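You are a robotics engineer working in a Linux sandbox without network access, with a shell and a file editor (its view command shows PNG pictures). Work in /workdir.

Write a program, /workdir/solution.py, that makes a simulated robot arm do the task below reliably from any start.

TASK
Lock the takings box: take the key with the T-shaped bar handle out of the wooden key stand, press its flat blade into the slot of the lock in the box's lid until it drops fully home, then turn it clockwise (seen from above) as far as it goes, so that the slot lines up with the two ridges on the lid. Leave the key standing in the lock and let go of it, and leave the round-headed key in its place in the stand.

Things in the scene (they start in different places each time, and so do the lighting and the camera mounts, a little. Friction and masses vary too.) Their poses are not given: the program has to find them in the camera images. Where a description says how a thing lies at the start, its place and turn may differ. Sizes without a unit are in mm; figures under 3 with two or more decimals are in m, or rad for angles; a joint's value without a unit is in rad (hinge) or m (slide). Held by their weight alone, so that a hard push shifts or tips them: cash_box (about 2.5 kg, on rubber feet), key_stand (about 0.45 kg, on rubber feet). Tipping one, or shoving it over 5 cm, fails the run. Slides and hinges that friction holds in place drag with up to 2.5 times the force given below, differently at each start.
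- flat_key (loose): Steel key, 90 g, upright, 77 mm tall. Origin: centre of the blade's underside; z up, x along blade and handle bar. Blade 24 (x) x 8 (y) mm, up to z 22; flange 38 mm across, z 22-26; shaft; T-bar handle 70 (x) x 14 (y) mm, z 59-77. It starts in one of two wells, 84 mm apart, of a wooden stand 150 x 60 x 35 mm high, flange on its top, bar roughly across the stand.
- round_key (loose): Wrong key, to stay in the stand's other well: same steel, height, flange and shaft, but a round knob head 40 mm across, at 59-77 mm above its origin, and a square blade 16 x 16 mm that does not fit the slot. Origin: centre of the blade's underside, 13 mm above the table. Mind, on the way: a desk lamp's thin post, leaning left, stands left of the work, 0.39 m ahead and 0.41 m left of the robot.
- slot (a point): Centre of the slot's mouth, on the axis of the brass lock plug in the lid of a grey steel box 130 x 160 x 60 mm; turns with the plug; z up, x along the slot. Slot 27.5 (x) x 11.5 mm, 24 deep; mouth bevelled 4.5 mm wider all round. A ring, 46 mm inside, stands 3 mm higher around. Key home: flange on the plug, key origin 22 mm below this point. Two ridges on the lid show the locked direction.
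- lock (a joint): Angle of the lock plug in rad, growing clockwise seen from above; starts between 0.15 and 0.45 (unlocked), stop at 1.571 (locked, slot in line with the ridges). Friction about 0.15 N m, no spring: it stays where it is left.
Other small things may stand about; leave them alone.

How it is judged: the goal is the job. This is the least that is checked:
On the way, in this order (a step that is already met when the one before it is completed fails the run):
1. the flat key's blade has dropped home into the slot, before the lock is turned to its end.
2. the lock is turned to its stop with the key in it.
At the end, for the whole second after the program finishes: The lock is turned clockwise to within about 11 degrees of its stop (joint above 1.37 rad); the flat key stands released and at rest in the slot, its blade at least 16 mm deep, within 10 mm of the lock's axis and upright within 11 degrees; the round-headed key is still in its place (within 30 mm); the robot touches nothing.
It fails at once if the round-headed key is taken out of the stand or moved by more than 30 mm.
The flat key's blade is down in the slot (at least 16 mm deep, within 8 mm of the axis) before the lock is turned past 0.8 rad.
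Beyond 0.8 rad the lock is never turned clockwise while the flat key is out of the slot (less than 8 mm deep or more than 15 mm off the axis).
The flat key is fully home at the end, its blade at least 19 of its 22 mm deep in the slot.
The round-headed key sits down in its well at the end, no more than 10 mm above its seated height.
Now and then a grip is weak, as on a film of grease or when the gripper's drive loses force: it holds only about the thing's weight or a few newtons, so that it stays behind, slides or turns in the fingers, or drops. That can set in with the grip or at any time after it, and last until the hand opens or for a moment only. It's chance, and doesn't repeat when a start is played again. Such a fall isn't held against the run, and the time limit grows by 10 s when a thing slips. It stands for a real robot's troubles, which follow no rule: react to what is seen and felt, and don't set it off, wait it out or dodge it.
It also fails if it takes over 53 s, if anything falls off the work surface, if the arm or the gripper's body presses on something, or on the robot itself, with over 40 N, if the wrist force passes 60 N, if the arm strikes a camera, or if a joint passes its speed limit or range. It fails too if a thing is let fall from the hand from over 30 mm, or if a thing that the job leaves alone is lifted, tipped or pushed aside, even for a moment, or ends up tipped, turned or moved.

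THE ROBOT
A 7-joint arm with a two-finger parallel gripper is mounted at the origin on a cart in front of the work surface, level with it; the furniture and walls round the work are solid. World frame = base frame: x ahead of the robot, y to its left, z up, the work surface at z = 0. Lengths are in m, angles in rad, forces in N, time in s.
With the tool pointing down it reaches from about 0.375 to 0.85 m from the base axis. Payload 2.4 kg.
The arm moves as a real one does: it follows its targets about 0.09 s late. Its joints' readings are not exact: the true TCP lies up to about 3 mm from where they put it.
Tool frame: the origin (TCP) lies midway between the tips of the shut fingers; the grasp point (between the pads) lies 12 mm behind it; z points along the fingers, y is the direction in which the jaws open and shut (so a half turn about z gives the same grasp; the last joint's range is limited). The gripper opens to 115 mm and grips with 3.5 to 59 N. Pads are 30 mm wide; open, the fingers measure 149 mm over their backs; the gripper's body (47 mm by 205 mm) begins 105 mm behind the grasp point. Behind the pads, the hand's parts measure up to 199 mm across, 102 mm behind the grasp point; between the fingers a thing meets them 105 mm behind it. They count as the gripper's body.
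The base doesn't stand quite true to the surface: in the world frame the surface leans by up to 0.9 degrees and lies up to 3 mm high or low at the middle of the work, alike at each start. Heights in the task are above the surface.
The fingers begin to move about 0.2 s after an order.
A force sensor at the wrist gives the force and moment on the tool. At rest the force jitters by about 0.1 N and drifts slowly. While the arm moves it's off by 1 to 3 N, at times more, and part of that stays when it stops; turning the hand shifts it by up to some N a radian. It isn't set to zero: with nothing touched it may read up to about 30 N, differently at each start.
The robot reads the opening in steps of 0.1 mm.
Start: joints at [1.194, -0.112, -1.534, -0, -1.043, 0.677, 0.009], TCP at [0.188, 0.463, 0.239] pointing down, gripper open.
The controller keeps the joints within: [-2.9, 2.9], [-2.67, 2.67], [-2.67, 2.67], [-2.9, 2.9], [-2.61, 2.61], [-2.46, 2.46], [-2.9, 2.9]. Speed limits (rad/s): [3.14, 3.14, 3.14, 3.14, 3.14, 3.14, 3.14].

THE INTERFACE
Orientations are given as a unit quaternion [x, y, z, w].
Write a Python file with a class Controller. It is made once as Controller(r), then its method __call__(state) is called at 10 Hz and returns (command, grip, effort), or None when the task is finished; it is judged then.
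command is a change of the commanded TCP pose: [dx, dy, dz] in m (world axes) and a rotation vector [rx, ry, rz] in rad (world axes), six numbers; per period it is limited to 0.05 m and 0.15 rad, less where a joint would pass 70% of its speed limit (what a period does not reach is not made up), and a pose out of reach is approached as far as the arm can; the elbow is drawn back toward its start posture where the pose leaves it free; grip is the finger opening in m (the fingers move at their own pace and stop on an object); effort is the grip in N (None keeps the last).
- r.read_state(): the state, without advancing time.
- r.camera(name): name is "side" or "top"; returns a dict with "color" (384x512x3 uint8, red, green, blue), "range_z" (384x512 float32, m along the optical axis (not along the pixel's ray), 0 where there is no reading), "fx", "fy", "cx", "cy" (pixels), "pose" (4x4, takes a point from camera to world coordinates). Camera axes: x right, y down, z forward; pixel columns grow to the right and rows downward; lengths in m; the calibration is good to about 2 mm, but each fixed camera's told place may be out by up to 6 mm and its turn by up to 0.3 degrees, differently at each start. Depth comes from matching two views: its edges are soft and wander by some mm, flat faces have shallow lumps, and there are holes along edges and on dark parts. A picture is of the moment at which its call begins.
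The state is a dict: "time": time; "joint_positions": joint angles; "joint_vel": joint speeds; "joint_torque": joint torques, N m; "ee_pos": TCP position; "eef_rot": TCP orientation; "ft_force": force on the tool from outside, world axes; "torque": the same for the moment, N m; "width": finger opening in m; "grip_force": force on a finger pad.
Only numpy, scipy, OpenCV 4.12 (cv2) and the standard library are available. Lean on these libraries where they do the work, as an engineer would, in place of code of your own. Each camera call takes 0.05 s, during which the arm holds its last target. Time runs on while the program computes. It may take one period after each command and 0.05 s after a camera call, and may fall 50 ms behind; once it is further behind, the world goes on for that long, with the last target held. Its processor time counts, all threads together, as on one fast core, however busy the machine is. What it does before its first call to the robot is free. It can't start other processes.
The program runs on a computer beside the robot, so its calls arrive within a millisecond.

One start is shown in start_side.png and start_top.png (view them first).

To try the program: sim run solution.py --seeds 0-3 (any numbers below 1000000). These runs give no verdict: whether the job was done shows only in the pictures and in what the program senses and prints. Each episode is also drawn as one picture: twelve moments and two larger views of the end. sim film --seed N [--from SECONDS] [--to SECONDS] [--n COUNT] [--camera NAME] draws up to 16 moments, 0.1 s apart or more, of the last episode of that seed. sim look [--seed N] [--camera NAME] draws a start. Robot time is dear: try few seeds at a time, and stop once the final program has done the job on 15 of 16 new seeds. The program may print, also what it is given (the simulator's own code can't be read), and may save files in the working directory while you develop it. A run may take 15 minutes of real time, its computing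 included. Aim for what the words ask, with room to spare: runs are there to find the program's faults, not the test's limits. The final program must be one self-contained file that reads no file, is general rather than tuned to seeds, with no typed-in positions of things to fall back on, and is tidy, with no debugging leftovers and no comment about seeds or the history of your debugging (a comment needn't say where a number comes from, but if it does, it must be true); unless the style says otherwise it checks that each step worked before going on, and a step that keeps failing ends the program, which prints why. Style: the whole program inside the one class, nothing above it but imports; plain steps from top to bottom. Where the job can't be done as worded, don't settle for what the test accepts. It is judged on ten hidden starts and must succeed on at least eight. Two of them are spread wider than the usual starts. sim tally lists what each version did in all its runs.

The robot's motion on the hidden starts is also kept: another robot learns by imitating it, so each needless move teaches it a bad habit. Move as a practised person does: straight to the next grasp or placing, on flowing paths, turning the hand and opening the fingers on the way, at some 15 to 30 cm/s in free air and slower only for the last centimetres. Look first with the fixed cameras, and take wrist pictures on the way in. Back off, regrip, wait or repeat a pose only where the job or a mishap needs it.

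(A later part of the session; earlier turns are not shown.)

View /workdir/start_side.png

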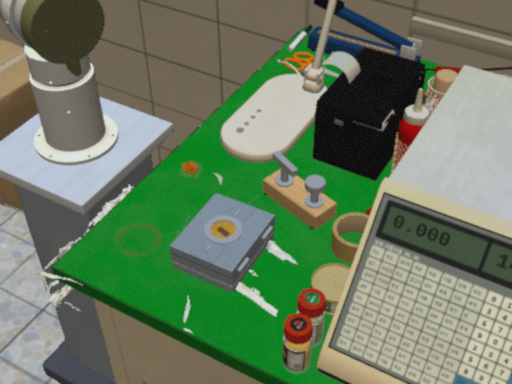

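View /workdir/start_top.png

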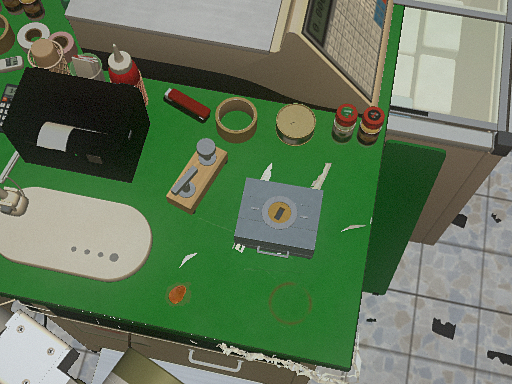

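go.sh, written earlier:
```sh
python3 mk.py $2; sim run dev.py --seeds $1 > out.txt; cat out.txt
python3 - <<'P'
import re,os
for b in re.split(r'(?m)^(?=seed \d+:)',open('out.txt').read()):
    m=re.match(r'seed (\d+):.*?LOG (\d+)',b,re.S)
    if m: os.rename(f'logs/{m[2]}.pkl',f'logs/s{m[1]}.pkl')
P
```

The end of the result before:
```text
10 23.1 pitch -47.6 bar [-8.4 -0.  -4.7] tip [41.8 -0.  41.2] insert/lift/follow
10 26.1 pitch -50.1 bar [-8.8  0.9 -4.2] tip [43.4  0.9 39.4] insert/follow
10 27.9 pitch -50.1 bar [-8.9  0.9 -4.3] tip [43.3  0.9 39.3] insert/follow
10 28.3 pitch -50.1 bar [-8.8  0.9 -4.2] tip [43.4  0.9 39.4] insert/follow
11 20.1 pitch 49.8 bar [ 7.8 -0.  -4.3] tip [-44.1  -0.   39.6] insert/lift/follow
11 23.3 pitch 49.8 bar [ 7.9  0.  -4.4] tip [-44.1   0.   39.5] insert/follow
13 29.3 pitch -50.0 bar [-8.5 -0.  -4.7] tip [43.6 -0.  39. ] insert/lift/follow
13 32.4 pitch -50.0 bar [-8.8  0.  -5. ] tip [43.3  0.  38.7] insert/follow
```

```bash
cd /workdir; rm logs/*; sed -i "s/if name=='top': s.pics.append/w['range_z']=w['range_z'].astype('float16')\n        if name=='top': s.pics.append/; s/st\['time'\]>50 and len(s.log)%10==0/52<st['time']<52.15 or 61.5<st['time']<61.65/; s/s.fits.append((len(s.pics)-1,parts,guess,o/s.fits.append((len(s.pics)-1,parts,None,o/" mk.py; sh go.sh 12 x_drop.py; sed -i 's/for seed in (10,11,13)/for seed in sys.argv[1:]/' t8.py; python3 t8.py 12
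```

```text
seed 12: ran (31.92 s, 0.82 s of it while the program computed)
  peaks (forces smoothed over 0.04 s; joint_speed as a share of its limit): {'wrist_N': 11.43, 'joint_speed': 0.51}
  printed:
      0.1 grasp [595.4 112.6  69. ] 0.014 tilt 0
      2.5 register_to_fingers [-0.8 -1.5  2.1] [0. 0. 0.] 0.63
      INJECT 10
      5.0 measure_held_key [-0.9 -0.8 -0.2] [0. 0. 0.] 0.20
    At 5.2 s: the key has slipped from the fingers.
      6.0 find_key_again [-1.7  0.2  0. ] [0. 0. 5.] 0.30
      7.9 grasp [452.3 -48.6  75.9] 0.024 tilt 102
      10.3 register_to_fingers [-0.7 -0.2  0. ] [0. 0. 0.] 0.60
      16.7 find_key_again [ 2.1  0.6 -4.1] [ 2.  -0.3  1.3] 0.48
      16.7 grasp [452.6 -38.2  76.6] 0.07 tilt 101
      17.8 register_to_fingers [0.6 1.2 0.3] [0. 0. 0.] 0.64
      22.2 measure_held_key [ 0.3  1.6 -0.2] [0. 0. 0.] 0.60
      23.6 pressed True [ 0.8 -0.5  0.9]
      24.6 find_key_again [-1.1 -0.4 -0.2] [-0.  -0.  -0.5] 0.61
      24.6 grasp [451.6 -51.2  91.5] 0.014 tilt 0
      26.6 register_to_fingers [-1.3 -1.9 -0. ] [0. 0. 0.] 0.67
      27.7 pressed True [-0.4 -0.3 -0.4]
      30.6 find_key_again [-0.1 -0.  -0.9] [ 0.  -0.   5.8] 0.59
      final [ -0.1  -0.  -22.9] left -0.12
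    Locked.
    LOG 23506540 t=30.5
1 run
12 19.1 pitch 49.8 bar [ 7.6 -0.  -4.1] tip [-44.3  -0.   39.8] insert/lift/follow
12 22.2 pitch 49.8 bar [ 7.5  0.  -4. ] tip [-44.4   0.   39.9] insert/follow
```

```bash
cd /workdir; python3 - <<'E'
import pickle,numpy as np
from lib import load
print([[round(float(np.sqrt(load(i)[n][0]['color'].astype(float)).mean()),1) for n in('top','side')] for i in range(10)])
log,pics,fits=pickle.load(open('logs/s12.pkl','rb'))
d={}
for l in log:
    k=l[4].split('/')[0];v=abs(l[0]['joint_vel']);d[k]=np.maximum(d.get(k,0),v)
for k,v in d.items():print(k,v.round(1))
Q=np.array([l[0]['joint_positions'] for l in log]);print(Q.min(0).round(2),Q.max(0).round(2))

t=open('solution.py').read()
def rep(a,b):
    global t
    assert t.count(a)==1,a
    t=t.replace(a,b)
rep("PLAY = 0.17 ","PLAY = 0.19 ")
rep("SEEN = 0.45  # least score of a fit that is believed","SEEN = 0.38  # least score of a fit that is believed\n    WRIST = 0.38  # about how far the wrist is behind the TCP")
t=t.replace("0.8 * self.SEEN","self.SEEN")
rep("score < 0.5 or","score < 0.48 or")
rep("moments[0] + 0.45","moments[0] + 0.5")
rep("(14 if to_go","(11 if to_go")
rep("(saturation < 90)","(saturation <= 115)");rep("(saturation > 110) & (value > 60)","(saturation > 115) & (value > 45)")
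rep("""  # added to the cameras' told places
""","""  # added to the cameras' told places
        self.doubt = 0.005  # how far they may still be out
        self.brightness = {}
""")
rep("""        doubt = 0.005 if self.key is self.first_key else 0.0015
        seen, score = self.fit(views, tips, views[0]["hand"], self.freedom(doubt, doubt, 0.3 * doubt),
""","""        seen, score = self.fit(views, tips, views[0]["hand"], self.doubt * self.freedom(1, 1, 0.3),
""")
rep("""            self.shift_scene(views[0]["hand"][1] - seen[1])
""","""            self.shift_scene(views[0]["hand"][1] - seen[1])
            self.doubt = 0.0015
""")
rep("""        view["image"] = cv2.GaussianBlur(np.sqrt(view["color"], dtype=np.float32), (0, 0), 0.7)
""","""        image = cv2.GaussianBlur(np.sqrt(view["color"], dtype=np.float32), (0, 0), 0.7)
        view["image"] = image * (9.0 / self.brightness.setdefault(name, float(image.mean())))
""")
rep("""        key_rots = [self.upright(self.slot_heading + turn) for turn in (0, np.pi)]
        options = [key_rot @ self.held[0].T for key_rot in key_rots]
        if self.grip_width == self.BAR_WIDTH:
            rot = self.handier(options[0], self.lock, room=1.7, other=options[1])
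        else:
            rot = max(options, key=lambda option: option[1, 2])  # the wrist leans to the free right side
        key_rot = rot @ self.held[0]
""","""        options = [self.upright(self.slot_heading + turn) @ self.held[0].T for turn in (0, np.pi)]
        key_rot = self.handiest(options, self.lock, spare=1.7 * (self.grip_width == self.BAR_WIDTH)) @ self.held[0]
""")
rep("""        rot = self.handier(rot, grasp, room=max(self.left_to_turn(self.key[0]), 0) * self.in_lock(self.key))
""","""        spare = self.left_to_turn(self.key[0]) + 0.3 if self.in_lock(self.key) else 0.0
        rot = self.handiest([rot, rot @ self.upright(np.pi)], grasp, spare)
""")
rep("""self.handier(self.pointing_down(np.pi), self.GATE)""","""self.handiest([self.pointing_down(0), self.pointing_down(np.pi)], self.GATE)""")
a=t.index("    def spin_to");b=t.index("    @staticmethod\n    def give_way")
t=t[:a]+'''    def spin_to(self, rot, pos, spare=0.0):
        """The way round to rot that keeps the last joint in range, with an angle to spare. Returns cost and spin."""
        wrist, goal = self.target - self.WRIST * self.target_rot[:, 2], pos - self.WRIST * rot[:, 2]
        swing = np.arctan2(goal[1], goal[0]) - np.arctan2(wrist[1], wrist[0])
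        short = Rotation.from_matrix(rot @ self.target_rot.T).as_rotvec()
        spins = [short]
        if abs(short[2]) > 1.5:
            spins.append(short * (1 - 2 * np.pi / np.linalg.norm(short)))
        options = []
        for spin in spins:
            joint = self.state["joint_positions"][6] + swing + spin @ self.target_rot[:, 2]
            options.append((np.linalg.norm(spin) + 30 * max(0, joint + spare - 2.75, -2.75 - joint), spin))
        return min(options, key=lambda option: option[0])

    def handiest(self, rots, pos, spare=0.0):
        return min(rots, key=lambda rot: self.spin_to(rot, pos, spare)[0])

'''+t[b:]
a=t.index("    def laying_heading");b=t.index("    def choose_grasp")
t=t[:a]+'''    def scenery(self):
        """The points of all that stood about at the start, but for the flat key."""
        cloud = self.cloud(self.first_views[0])[self.first_views[0]["range_z"] > 0]
        was_key = (np.linalg.norm(cloud[:, :2] - self.first_key[1][:2], axis=1) < 0.045) & (cloud[:, 2] > 0.042)
        return cloud[~was_key & (cloud[:, 0] > 0.25)]

    def laying_heading(self):
        """Where the head of a key laid on the lid points.

        The hand leans that way to take it and the other way to stand it in the slot. For the
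        second, left is better if the wrist has room there: the side camera then sees the blade.
        """
        left = self.upright(self.slot_heading)[:, 1]
        left = left * np.sign(left[1])
        wrist = self.lock + 0.045 * self.UP + self.WRIST * (np.sin(self.LEAN) * left + np.cos(self.LEAN) * self.UP)
        has_room = np.sort(np.linalg.norm(self.scenery() - wrist, axis=1))[10] > 0.145
        return np.arctan2(self.lock[1], self.lock[0]) + (-1.6 if has_room else 1.9)

'''+t[b:]
a=t.index("        scene = self.cloud(self.first_views[0]).reshape");b=t.index("        options = []\n        for height")
t=t[:a]+"        scenery = self.scenery()\n"+t[b:]
rep("((scene - grasp)","((scenery - grasp)")
rep("fingers = np.max([abs(x) - 0.015, abs(abs(y) - width / 2 - 0.012) - 0.012, z], axis=0)","fingers = np.max([abs(x) - 0.015, abs(abs(y) - width / 2 - 0.012) - 0.012, z], axis=0)")
open('solution.py','w').write(t)
E
sh go.sh 14-17 x_drop.py
```

```text
[[9.6, 9.6], [9.3, 9.9], [9.6, 10.0], [9.5, 9.4], [9.3, 10.3], [9.4, 9.8], [9.4, 9.2], [9.3, 10.3], [9.4, 9.8], [9.5, 10.4]]
reach [1.4 0.7 0.4 1.2 0.3 0.3 1.6]
grip [0.  0.1 0.1 0.  0.  0.1 0. ]
insert [1.5 0.7 0.6 1.3 0.2 0.5 1.3]
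let_go [0.  0.4 0.3 0.1 0.2 0.2 0.3]
find_key_again [0.7 0.4 0.3 0.  0.2 0.3 0.6]
lay_on_lid [0.1 0.1 0.1 0.1 0.  0.1 1.2]
press_home [0. 0. 0. 0. 0. 0. 0.]
turn [0.  0.  0.  0.  0.  0.  1.2]
 [0. 0. 0. 0. 0. 0. 0.]
[-0.8  -0.42 -2.03 -0.76 -1.17  0.32 -1.01] [ 1.19  0.28 -1.42  0.66 -0.82  0.77  2.3 ]
seed 14: ran (29.4 s, 0.7 s of it while the program computed)
  peaks (forces smoothed over 0.04 s; joint_speed as a share of its limit): {'wrist_N': 15.85, 'joint_speed': 0.51}
  printed:
      0.1 grasp [579.9 122.5  69. ] 0.014 tilt 0
      2.5 register_to_fingers [-1.1  0.9  1.3] [0. 0. 0.] 0.65
      INJECT 5
    At 4.6 s: the key has slipped from the fingers.
      5.2 find_key_again [ 1.  -2.4  0. ] [0.  0.  1.9] 0.28
      7.2 grasp [587.2  13.3  16.6] 0.024 tilt 106
      9.8 register_to_fingers [-0.6 -0.7  0.1] [0. 0. 0.] 0.55
      13.8 find_key_again [ 1.2 -1.3 -1.4] [-1.4  0.6 -0.4] 0.47
      13.8 grasp [ 514.4 -156.2   76. ] 0.07 tilt 102
      14.9 register_to_fingers [0.3 0.6 0.1] [0. 0. 0.] 0.56
      19.4 measure_held_key [ 0.7 -0.2  1.9] [0. 0. 0.] 0.53
      20.9 pressed True [0.2 0.5 0.9]
      21.9 find_key_again [ 0.7 -0.  -0.1] [-0.  -0.  -0.1] 0.54
      21.9 grasp [ 515.4 -146.8   92.4] 0.014 tilt 0
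      23.9 register_to_fingers [-0.8 -0.4  0.1] [0. 0. 0.] 0.62
      25.1 pressed True [ 0.9  0.1 -0.4]
      28.1 find_key_again [-0.2 -0.8  0. ] [ 0.  -0.   4.6] 0.54
      final [ -0.2  -0.8 -22. ] left -0.16
    Locked.
    LOG 20316569 t=28.0
seed 15: ran (30.59 s, 0.79 s of it while the program computed)
  peaks (forces smoothed over 0.04 s; joint_speed as a share of its limit): {'wrist_N': 12.92, 'joint_speed': 0.45}
  printed:
      0.1 grasp [488.8  -7.8  69. ] 0.014 tilt 0
      2.6 register_to_fingers [-0.9  0.6  1.9] [0. 0. 0.] 0.54
      INJECT 9
      4.7 measure_held_key [ 0.3  2.4 -0.8] [0. 0. 0.] 0.32
    At 5.2 s: the key has slipped from the fingers.
      6.3 find_key_again [-2.1  1.4  0. ] [  0.    0.  -17.8] 0.08
      8.7 grasp [ 551.6 -159.9   75. ] 0.024 tilt 100
      11.5 register_to_fingers [-0.9  0.7 -0. ] [0. 0. 0.] 0.46
      15.4 find_key_again [-4.3 -1.8 -3.5] [0.9 0.1 3. ] 0.44
      15.4 grasp [ 543.8 -167.4   76.5] 0.07 tilt 104
      16.5 register_to_fingers [-0.8 -0.6  0.1] [0. 0. 0.] 0.51
      20.9 measure_held_key [1.1 0.3 0.7] [0. 0. 0.] 0.53
      22.3 pressed True [-0.2  0.3  1. ]
      23.2 find_key_again [ 0.4  0.1 -0.7] [-0.   0.  -0.7] 0.55
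      23.2 grasp [ 546.  -155.4   91.4] 0.014 tilt 0
      25.3 register_to_fingers [ 0.1 -0.4  0.2] [0. 0. 0.] 0.58
      26.5 pressed True [ 0.5  0.2 -1.1]
      29.2 find_key_again [ 0.4 -0.8 -0.3] [-0.  -0.   3.3] 0.57
      final [  0.4  -0.8 -22.3] left -0.17
    Locked.
    LOG 24370769 t=29.2
seed 16: ran (29.52 s, 0.82 s of it while the program computed)
  peaks (forces smoothed over 0.04 s; joint_speed as a share of its limit): {'wrist_N': 10.17, 'joint_speed': 0.51}
  printed:
      0.1 grasp [608.8  30.3  69. ] 0.014 tilt 0
      2.8 register_to_fingers [-1.  -8.1  2. ] [0. 0. 0.] 0.54
      INJECT 7
    At 5.1 s: the key has slipped from the fingers.
      5.7 find_key_again [-0.9  2.9  0. ] [  0.    0.  -21.8] 0.27
      7.9 grasp [522.4 -76.6  14.7] 0.024 tilt 102
      10.7 register_to_fingers [ 0.6 -0.2  0.1] [0. 0. 0.] 0.62
      14.6 find_key_again [-1.7 -0.5 -0.8] [-0.1 -1.  -0.5] 0.42
      14.6 grasp [ 409.6 -213.2   75.2] 0.07 tilt 104
      15.7 register_to_fingers [-0.8  1.7 -0.3] [0. 0. 0.] 0.58
      20.1 measure_held_key [0.7 0.  1.3] [0. 0. 0.] 0.53
      21.4 pressed True [0.2 0.2 1.3]
      22.4 find_key_again [ 0.6 -0.1 -0.8] [-0.   0.   1.2] 0.56
      22.4 grasp [ 415.3 -206.4   91.3] 0.014 tilt 0
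      24.4 register_to_fingers [-0.5 -0.4  0. ] [0. 0. 0.] 0.66
      25.5 pressed True [ 0.7 -0.2 -1. ]
      28.2 find_key_again [-0.1 -0.4 -0.5] [0.  0.  4.4] 0.57
      final [ -0.1  -0.4 -22.5] left -0.13
    Locked.
    LOG 23033198 t=28.1
seed 17: ran (35.06 s, 0.96 s of it while the program computed)
  peaks (forces smoothed over 0.04 s; joint_speed as a share of its limit): {'wrist_N': 20.96, 'joint_speed': 0.6}
  printed:
      0.1 grasp [530.2 117.3  69. ] 0.014 tilt 0
      2.4 register_to_fingers [-3.4 -4.3  0.3] [0. 0. 0.] 0.58
      INJECT 11
      4.9 measure_held_key [ 0.5  2.2 -0.7] [0. 0. 0.] 0.22
    At 5.2 s: the key has slipped from the fingers.
      5.9 find_key_again [ 0.2 -2.1  0. ] [0.  0.  5.6] 0.23
      8.1 grasp [ 489.9 -130.    73.8] 0.024 tilt 101
      10.9 register_to_fingers [-2.   0.7  0.2] [0. 0. 0.] 0.60
    At 12.9 s: the grip is weak.
      14.0 find_key_again [-0.8  4.3  0.3] [ 0.5  0.2 -6.2] 0.42
      14.0 grasp [ 491.  -126.4   74. ] 0.024 tilt 102
      14.3 register_to_fingers [-0.5  0.9  0.2] [0. 0. 0.] 0.63
      17.9 find_key_again [ 0.6 -0.8  0.4] [-1.5  0.9  0.2] 0.43
      17.9 grasp [ 492.6 -142.7   76.3] 0.07 tilt 101
      19.0 register_to_fingers [-0.2  0.4  0.3] [0. 0. 0.] 0.57
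      23.4 measure_held_key [-0.1 -1.2  1.4] [0. 0. 0.] 0.53
      25.2 pressed False [ 0.7 -0.2 21.2]
      25.2 measure_held_key [ 0.1 -0.2  0.3] [0. 0. 0.] 0.52
    At 25.2 s: the blade has missed the slot.
      25.6 measure_held_key [ 0.5 -1.   1.6] [0. 0. 0.] 0.52
      26.9 pressed True [-0.3 -0.3  1. ]
      27.8 find_key_again [-0.  -0.3 -0.1] [-0.   0.  -0.5] 0.53
      27.8 grasp [ 493.5 -131.2   92.9] 0.014 tilt 0
      29.8 register_to_fingers [0.2 1.1 0.2] [0. 0. 0.] 0.63
      31.0 pressed True [ 0.  -0.2 -0.4]
      33.7 find_key_again [ 0.3 -0.3 -0.4] [-0.  -0.   3.6] 0.50
      final [  0.3  -0.3 -22.4] left -0.13
    Locked.
    LOG 19968299 t=33.7
4 run
```

```bash
cd /workdir; python3 show.py 17 23.2 27.2 | cut -c1-125; python3 - <<'E'
import pickle,numpy as np
for s in (14,15,16,17):
    log,pics,fits=pickle.load(open(f'logs/s{s}.pkl','rb'))
    F=np.array([l[0]['ft_force'] for l in log]);d=np.linalg.norm(F-np.median(F,0),axis=1)
    print(s,[('%.1f'%l[0]['time'],round(x),l[4].split('/')[0]) for l,x in zip(log,d) if x>9])
    print([ (i,round(p[0],1)) for i,p in enumerate(pics)])
E
python3 pics.py 17:9:10:11:12 24
```

View /workdir/z.png

```text
23.26 [ 492.2 -128.9  148.9] [ 2.4 -2.7 -3.5] y1.301 0.005 F [0.0 0.0 0.0] Mz 0.00 w69.5 g45 insert/follow_and_look/follow
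23.41 [ 492.3 -131.1  147.5] [  2.3   0.1 -11.8] y1.298 0.006 F [-0.7  0.1  1.2] Mz -0.05 w69.5 g45 insert/follow
23.56 [ 493.3 -131.7  145.8] [  1.3   1.1 -19.7] y1.291 0.008 F [-2.7 -1.4  1.6] Mz -0.09 w69.5 g45 insert/follow
23.66 [ 496.5 -130.4  137.6] [ -1.8  -0.0 -17.9] y1.290 0.005 F [-0.9 -0.1  0.0] Mz -0.01 w69.5 g45 insert/follow
23.76 [ 495.8 -130.6  126.6] [-1.2  0.2 -9.4] y1.297 0.002 F [-0.4 -1.0 -0.2] Mz -0.06 w69.5 g45 insert/press_home/press_home
23.86 [ 494.8 -131.2  119.8] [-0.2  0.8 -5.0] y1.301 0.001 F [-1.3 -1.1  0.2] Mz -0.04 w69.5 g45 insert/press_home/press_home
23.96 [ 495.2 -130.7  117.2] [-0.5  0.3 -4.7] y1.300 0.001 F [-1.1 -0.6  1.0] Mz -0.04 w69.5 g45 insert/press_home/press_home
24.06 [ 495.2 -131.0  116.2] [-0.4  0.7 -5.0] y1.298 0.001 F [-0.0  0.3  6.2] Mz 0.01 w69.5 g45 insert/press_home/press_home
24.16 [ 494.9 -131.5  116.1] [ 0.1  1.7 -4.8] y1.296 0.003 F [ 0.3  1.5 12.4] Mz 0.03 w69.5 g45 insert/press_home/press_home
24.26 [ 494.8 -131.6  116.0] [ 0.5  2.6 -3.9] y1.295 0.003 F [ 0.5  1.9 16.3] Mz 0.09 w69.5 g45 insert/press_home/press_home
24.36 [ 494.9 -131.4  115.9] [ 0.8  2.9 -2.9] y1.296 0.003 F [ 0.8  1.8 17.1] Mz 0.16 w69.5 g45 insert/press_home/press_home
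24.46 [ 495.0 -131.0  115.9] [ 1.1  3.0 -1.9] y1.296 0.002 F [ 0.8  0.9 16.7] Mz 0.18 w69.5 g45 insert/press_home/press_home
24.56 [ 495.1 -130.7  115.9] [ 1.3  2.9 -1.2] y1.297 0.001 F [ 0.4  0.5 15.9] Mz 0.15 w69.5 g45 insert/press_home/press_home
24.66 [ 495.3 -130.3  115.9] [ 1.1  2.5 -0.9] y1.298 0.001 F [-0.4 -0.2 13.7] Mz -0.02 w69.5 g45 insert/press_home/press_home
24.76 [ 495.4 -130.1  115.9] [ 1.0  2.4 -1.0] y1.298 0.001 F [-0.8 -0.7 12.0] Mz -0.07 w69.5 g45 insert/press_home/press_home
24.86 [ 495.4 -130.1  115.9] [ 1.0  2.3 -1.2] y1.299 0.001 F [-0.8 -0.8 11.7] Mz -0.07 w69.5 g45 insert/press_home/press_home
24.96 [ 495.4 -130.1  115.9] [ 1.0  2.3 -1.3] y1.299 0.001 F [-0.9 -0.8 11.6] Mz -0.06 w69.5 g45 insert/press_home/press_home
25.06 [ 495.4 -130.1  115.9] [ 1.0  2.3 -1.4] y1.299 0.001 F [-0.8 -0.7 11.8] Mz -0.07 w69.5 g45 insert/press_home/press_home
25.16 [ 495.3 -130.2  115.9] [1.0 2.4 8.2] y1.299 0.001 F [-0.6 -0.4 12.7] Mz -0.03 w69.5 g45 insert/follow
25.36 [ 495.5 -130.0  116.0] [ 0.9  2.3 13.5] y1.303 -0.000 F [-0.1 -1.8 10.0] Mz 0.11 w69.5 g45 insert/follow
25.46 [ 495.9 -127.9  117.3] [ 0.5  0.1 12.2] y1.312 -0.005 F [-0.2 -0.1  0.1] Mz -0.03 w69.5 g45 insert/follow
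25.56 [ 496.2 -127.5  124.8] [-2.0 -1.6 -0.9] y1.306 -0.002 F [-0.9 -1.1  2.4] Mz -0.06 w69.5 g45 insert/follow
25.76 [ 496.3 -127.3  126.6] [-2.3 -1.9 -7.8] y1.304 -0.001 F [-1.4 -0.7  0.9] Mz -0.04 w69.5 g45 insert/follow
25.86 [ 495.2 -127.7  125.4] [-1.2 -1.5 -9.1] y1.298 0.002 F [-2.5 -0.9  1.3] Mz -0.10 w69.5 g45 insert/press_home/press_home
25.96 [ 494.2 -128.5  121.8] [-0.2 -0.8 -8.0] y1.297 0.002 F [-1.4 -1.5  0.8] Mz -0.08 w69.5 g45 insert/press_home/press_home
26.06 [ 495.2 -128.1  118.3] [-1.3 -1.1 -7.0] y1.298 -0.001 F [-0.0 -0.1  1.4] Mz -0.02 w69.5 g45 insert/press_home/press_hom
26.16 [ 494.7 -128.0  114.7] [-0.7 -1.2 -5.8] y1.300 -0.001 F [-0.7 -0.5  0.5] Mz -0.05 w69.5 g45 insert/press_home/press_hom
26.26 [ 494.6 -128.0  111.3] [-0.6 -1.3 -6.5] y1.302 -0.002 F [-0.7 -0.2  0.5] Mz -0.06 w69.5 g45 insert/press_home/press_hom
26.36 [ 494.7 -127.8  108.3] [-0.7 -1.4 -7.4] y1.302 -0.002 F [-0.5 -0.6  0.8] Mz -0.07 w69.5 g45 insert/press_home/press_hom
26.46 [ 494.6 -128.1  104.0] [-0.7 -1.1 -6.9] y1.303 -0.002 F [-0.9 -0.6  1.5] Mz -0.04 w69.5 g45 insert/press_home/press_hom
26.56 [ 494.1 -128.6   99.7] [-0.1 -0.7 -4.0] y1.303 -0.001 F [-0.3 -0.2  1.7] Mz -0.05 w69.5 g45 insert/press_home/press_hom
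26.66 [ 494.0 -128.8   96.1] [ 0.0 -0.4 -1.9] y1.303 -0.001 F [-0.5 -0.4  0.6] Mz -0.06 w69.5 g45 insert/press_home/press_hom
26.76 [ 493.8 -129.1   95.0] [ 0.2 -0.1 -2.1] y1.302 0.000 F [-1.0 -0.3  1.9] Mz -0.07 w69.5 g45 insert/press_home/press_home
26.86 [ 493.7 -129.4   94.8] [ 0.2  0.2 -2.0] y1.300 0.001 F [-1.2  0.4  5.6] Mz -0.13 w69.5 g45 let_go
26.96 [ 493.6 -129.7   94.6] [ 0.3  0.4 -1.8] y1.299 0.002 F [-0.8  0.8  8.8] Mz -0.13 w69.5 g45 let_go
27.06 [ 493.6 -129.7   94.6] [ 0.3  0.4 -1.8] y1.299 0.002 F [-1.0  0.8  8.9] Mz -0.18 w69.5 g45 let_go
27.16 [ 495.0 -128.6   91.7] [-1.0 -0.6  8.0] y1.302 -0.001 F [ 0.3 -0.8  0.6] Mz -0.01 w77.2 g0 let_go
14 [('12.9', 14, 'let_go'), ('13.0', 14, 'let_go'), ('25.7', 9, 'turn'), ('25.8', 10, 'turn'), ('25.9', 10, 'turn'), ('26.0', 10, 'turn'), ('26.1', 12, 'turn'), ('26.2', 12, 'turn'), ('26.3', 12, 'turn'), ('26.4', 14, 'turn'), ('26.5', 14, 'turn'), ('26.6', 14, 'turn'), ('26.7', 14, 'turn'), ('26.8', 15, 'turn'), ('26.9', 16, 'turn'), ('27.0', 16, 'turn'), ('27.1', 17, 'turn'), ('27.2', 15, 'let_go'), ('27.3', 16, 'let_go')]
[(0, 0.0), (1, 2.4), (2, 5.2), (3, 7.2), (4, 9.6), (5, 13.7), (6, 14.8), (7, 19.2), (8, 21.8), (9, 23.8), (10, 28.0)]
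15 [('27.1', 10, 'turn'), ('27.2', 10, 'turn'), ('27.3', 10, 'turn'), ('27.4', 10, 'turn'), ('27.5', 10, 'turn'), ('27.6', 10, 'turn'), ('27.7', 11, 'turn'), ('27.8', 12, 'turn'), ('27.9', 12, 'turn'), ('28.0', 13, 'turn'), ('28.1', 13, 'turn'), ('28.2', 13, 'turn'), ('28.3', 13, 'turn'), ('28.4', 13, 'let_go'), ('28.5', 14, 'let_go')]
[(0, 0.0), (1, 2.5), (2, 4.6), (3, 6.2), (4, 8.6), (5, 11.4), (6, 15.4), (7, 16.4), (8, 20.8), (9, 23.2), (10, 25.2), (11, 29.2)]
16 [('25.6', 10, 'turn'), ('25.7', 11, 'turn'), ('25.8', 10, 'turn'), ('25.9', 9, 'turn'), ('26.0', 9, 'turn'), ('26.1', 9, 'turn'), ('26.2', 9, 'turn'), ('26.4', 9, 'turn'), ('26.5', 9, 'turn'), ('26.6', 10, 'turn'), ('26.7', 9, 'turn'), ('26.8', 10, 'turn'), ('26.9', 10, 'turn'), ('27.0', 10, 'turn'), ('27.1', 11, 'turn'), ('27.2', 11, 'turn'), ('27.3', 11, 'let_go'), ('27.4', 10, 'let_go')]
[(0, 0.0), (1, 2.7), (2, 5.7), (3, 7.9), (4, 10.5), (5, 14.5), (6, 15.5), (7, 19.9), (8, 22.3), (9, 24.2), (10, 28.1)]
17 [('12.9', 15, 'let_go'), ('13.0', 24, 'let_go'), ('13.1', 22, 'let_go'), ('13.2', 18, 'let_go'), ('13.3', 13, 'let_go'), ('17.1', 12, 'let_go'), ('17.2', 12, 'let_go'), ('24.2', 11, 'insert'), ('24.3', 15, 'insert'), ('24.4', 16, 'insert'), ('24.5', 15, 'insert'), ('24.6', 14, 'insert'), ('24.7', 12, 'insert'), ('24.8', 10, 'insert'), ('24.9', 10, 'insert'), ('25.0', 10, 'insert'), ('25.1', 10, 'insert'), ('25.2', 11, 'insert'), ('31.1', 10, 'turn'), ('31.2', 9, 'turn'), ('31.3', 11, 'turn'), ('31.4', 10, 'turn'), ('31.5', 10, 'turn'), ('31.6', 11, 'turn'), ('31.7', 12, 'turn'), ('31.8', 13, 'turn'), ('31.9', 13, 'turn'), ('32.0', 13, 'turn'), ('32.1', 13, 'turn'), ('32.2', 12, 'turn'), ('32.3', 11, 'turn'), ('32.4', 12, 'turn'), ('32.5', 13, 'turn'), ('32.6', 12, 'turn'), ('32.7', 12, 'turn'), ('32.8', 12, 'turn'), ('32.9', 12, 'let_go'), ('33.0', 12, 'let_go')]
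[(0, 0.0), (1, 2.3), (2, 4.8), (3, 5.8), (4, 8.1), (5, 10.8), (6, 14.0), (7, 14.2), (8, 17.9), (9, 18.9), (10, 23.3), (11, 25.2), (12, 25.6), (13, 27.8), (14, 29.7), (15, 33.7)]
```

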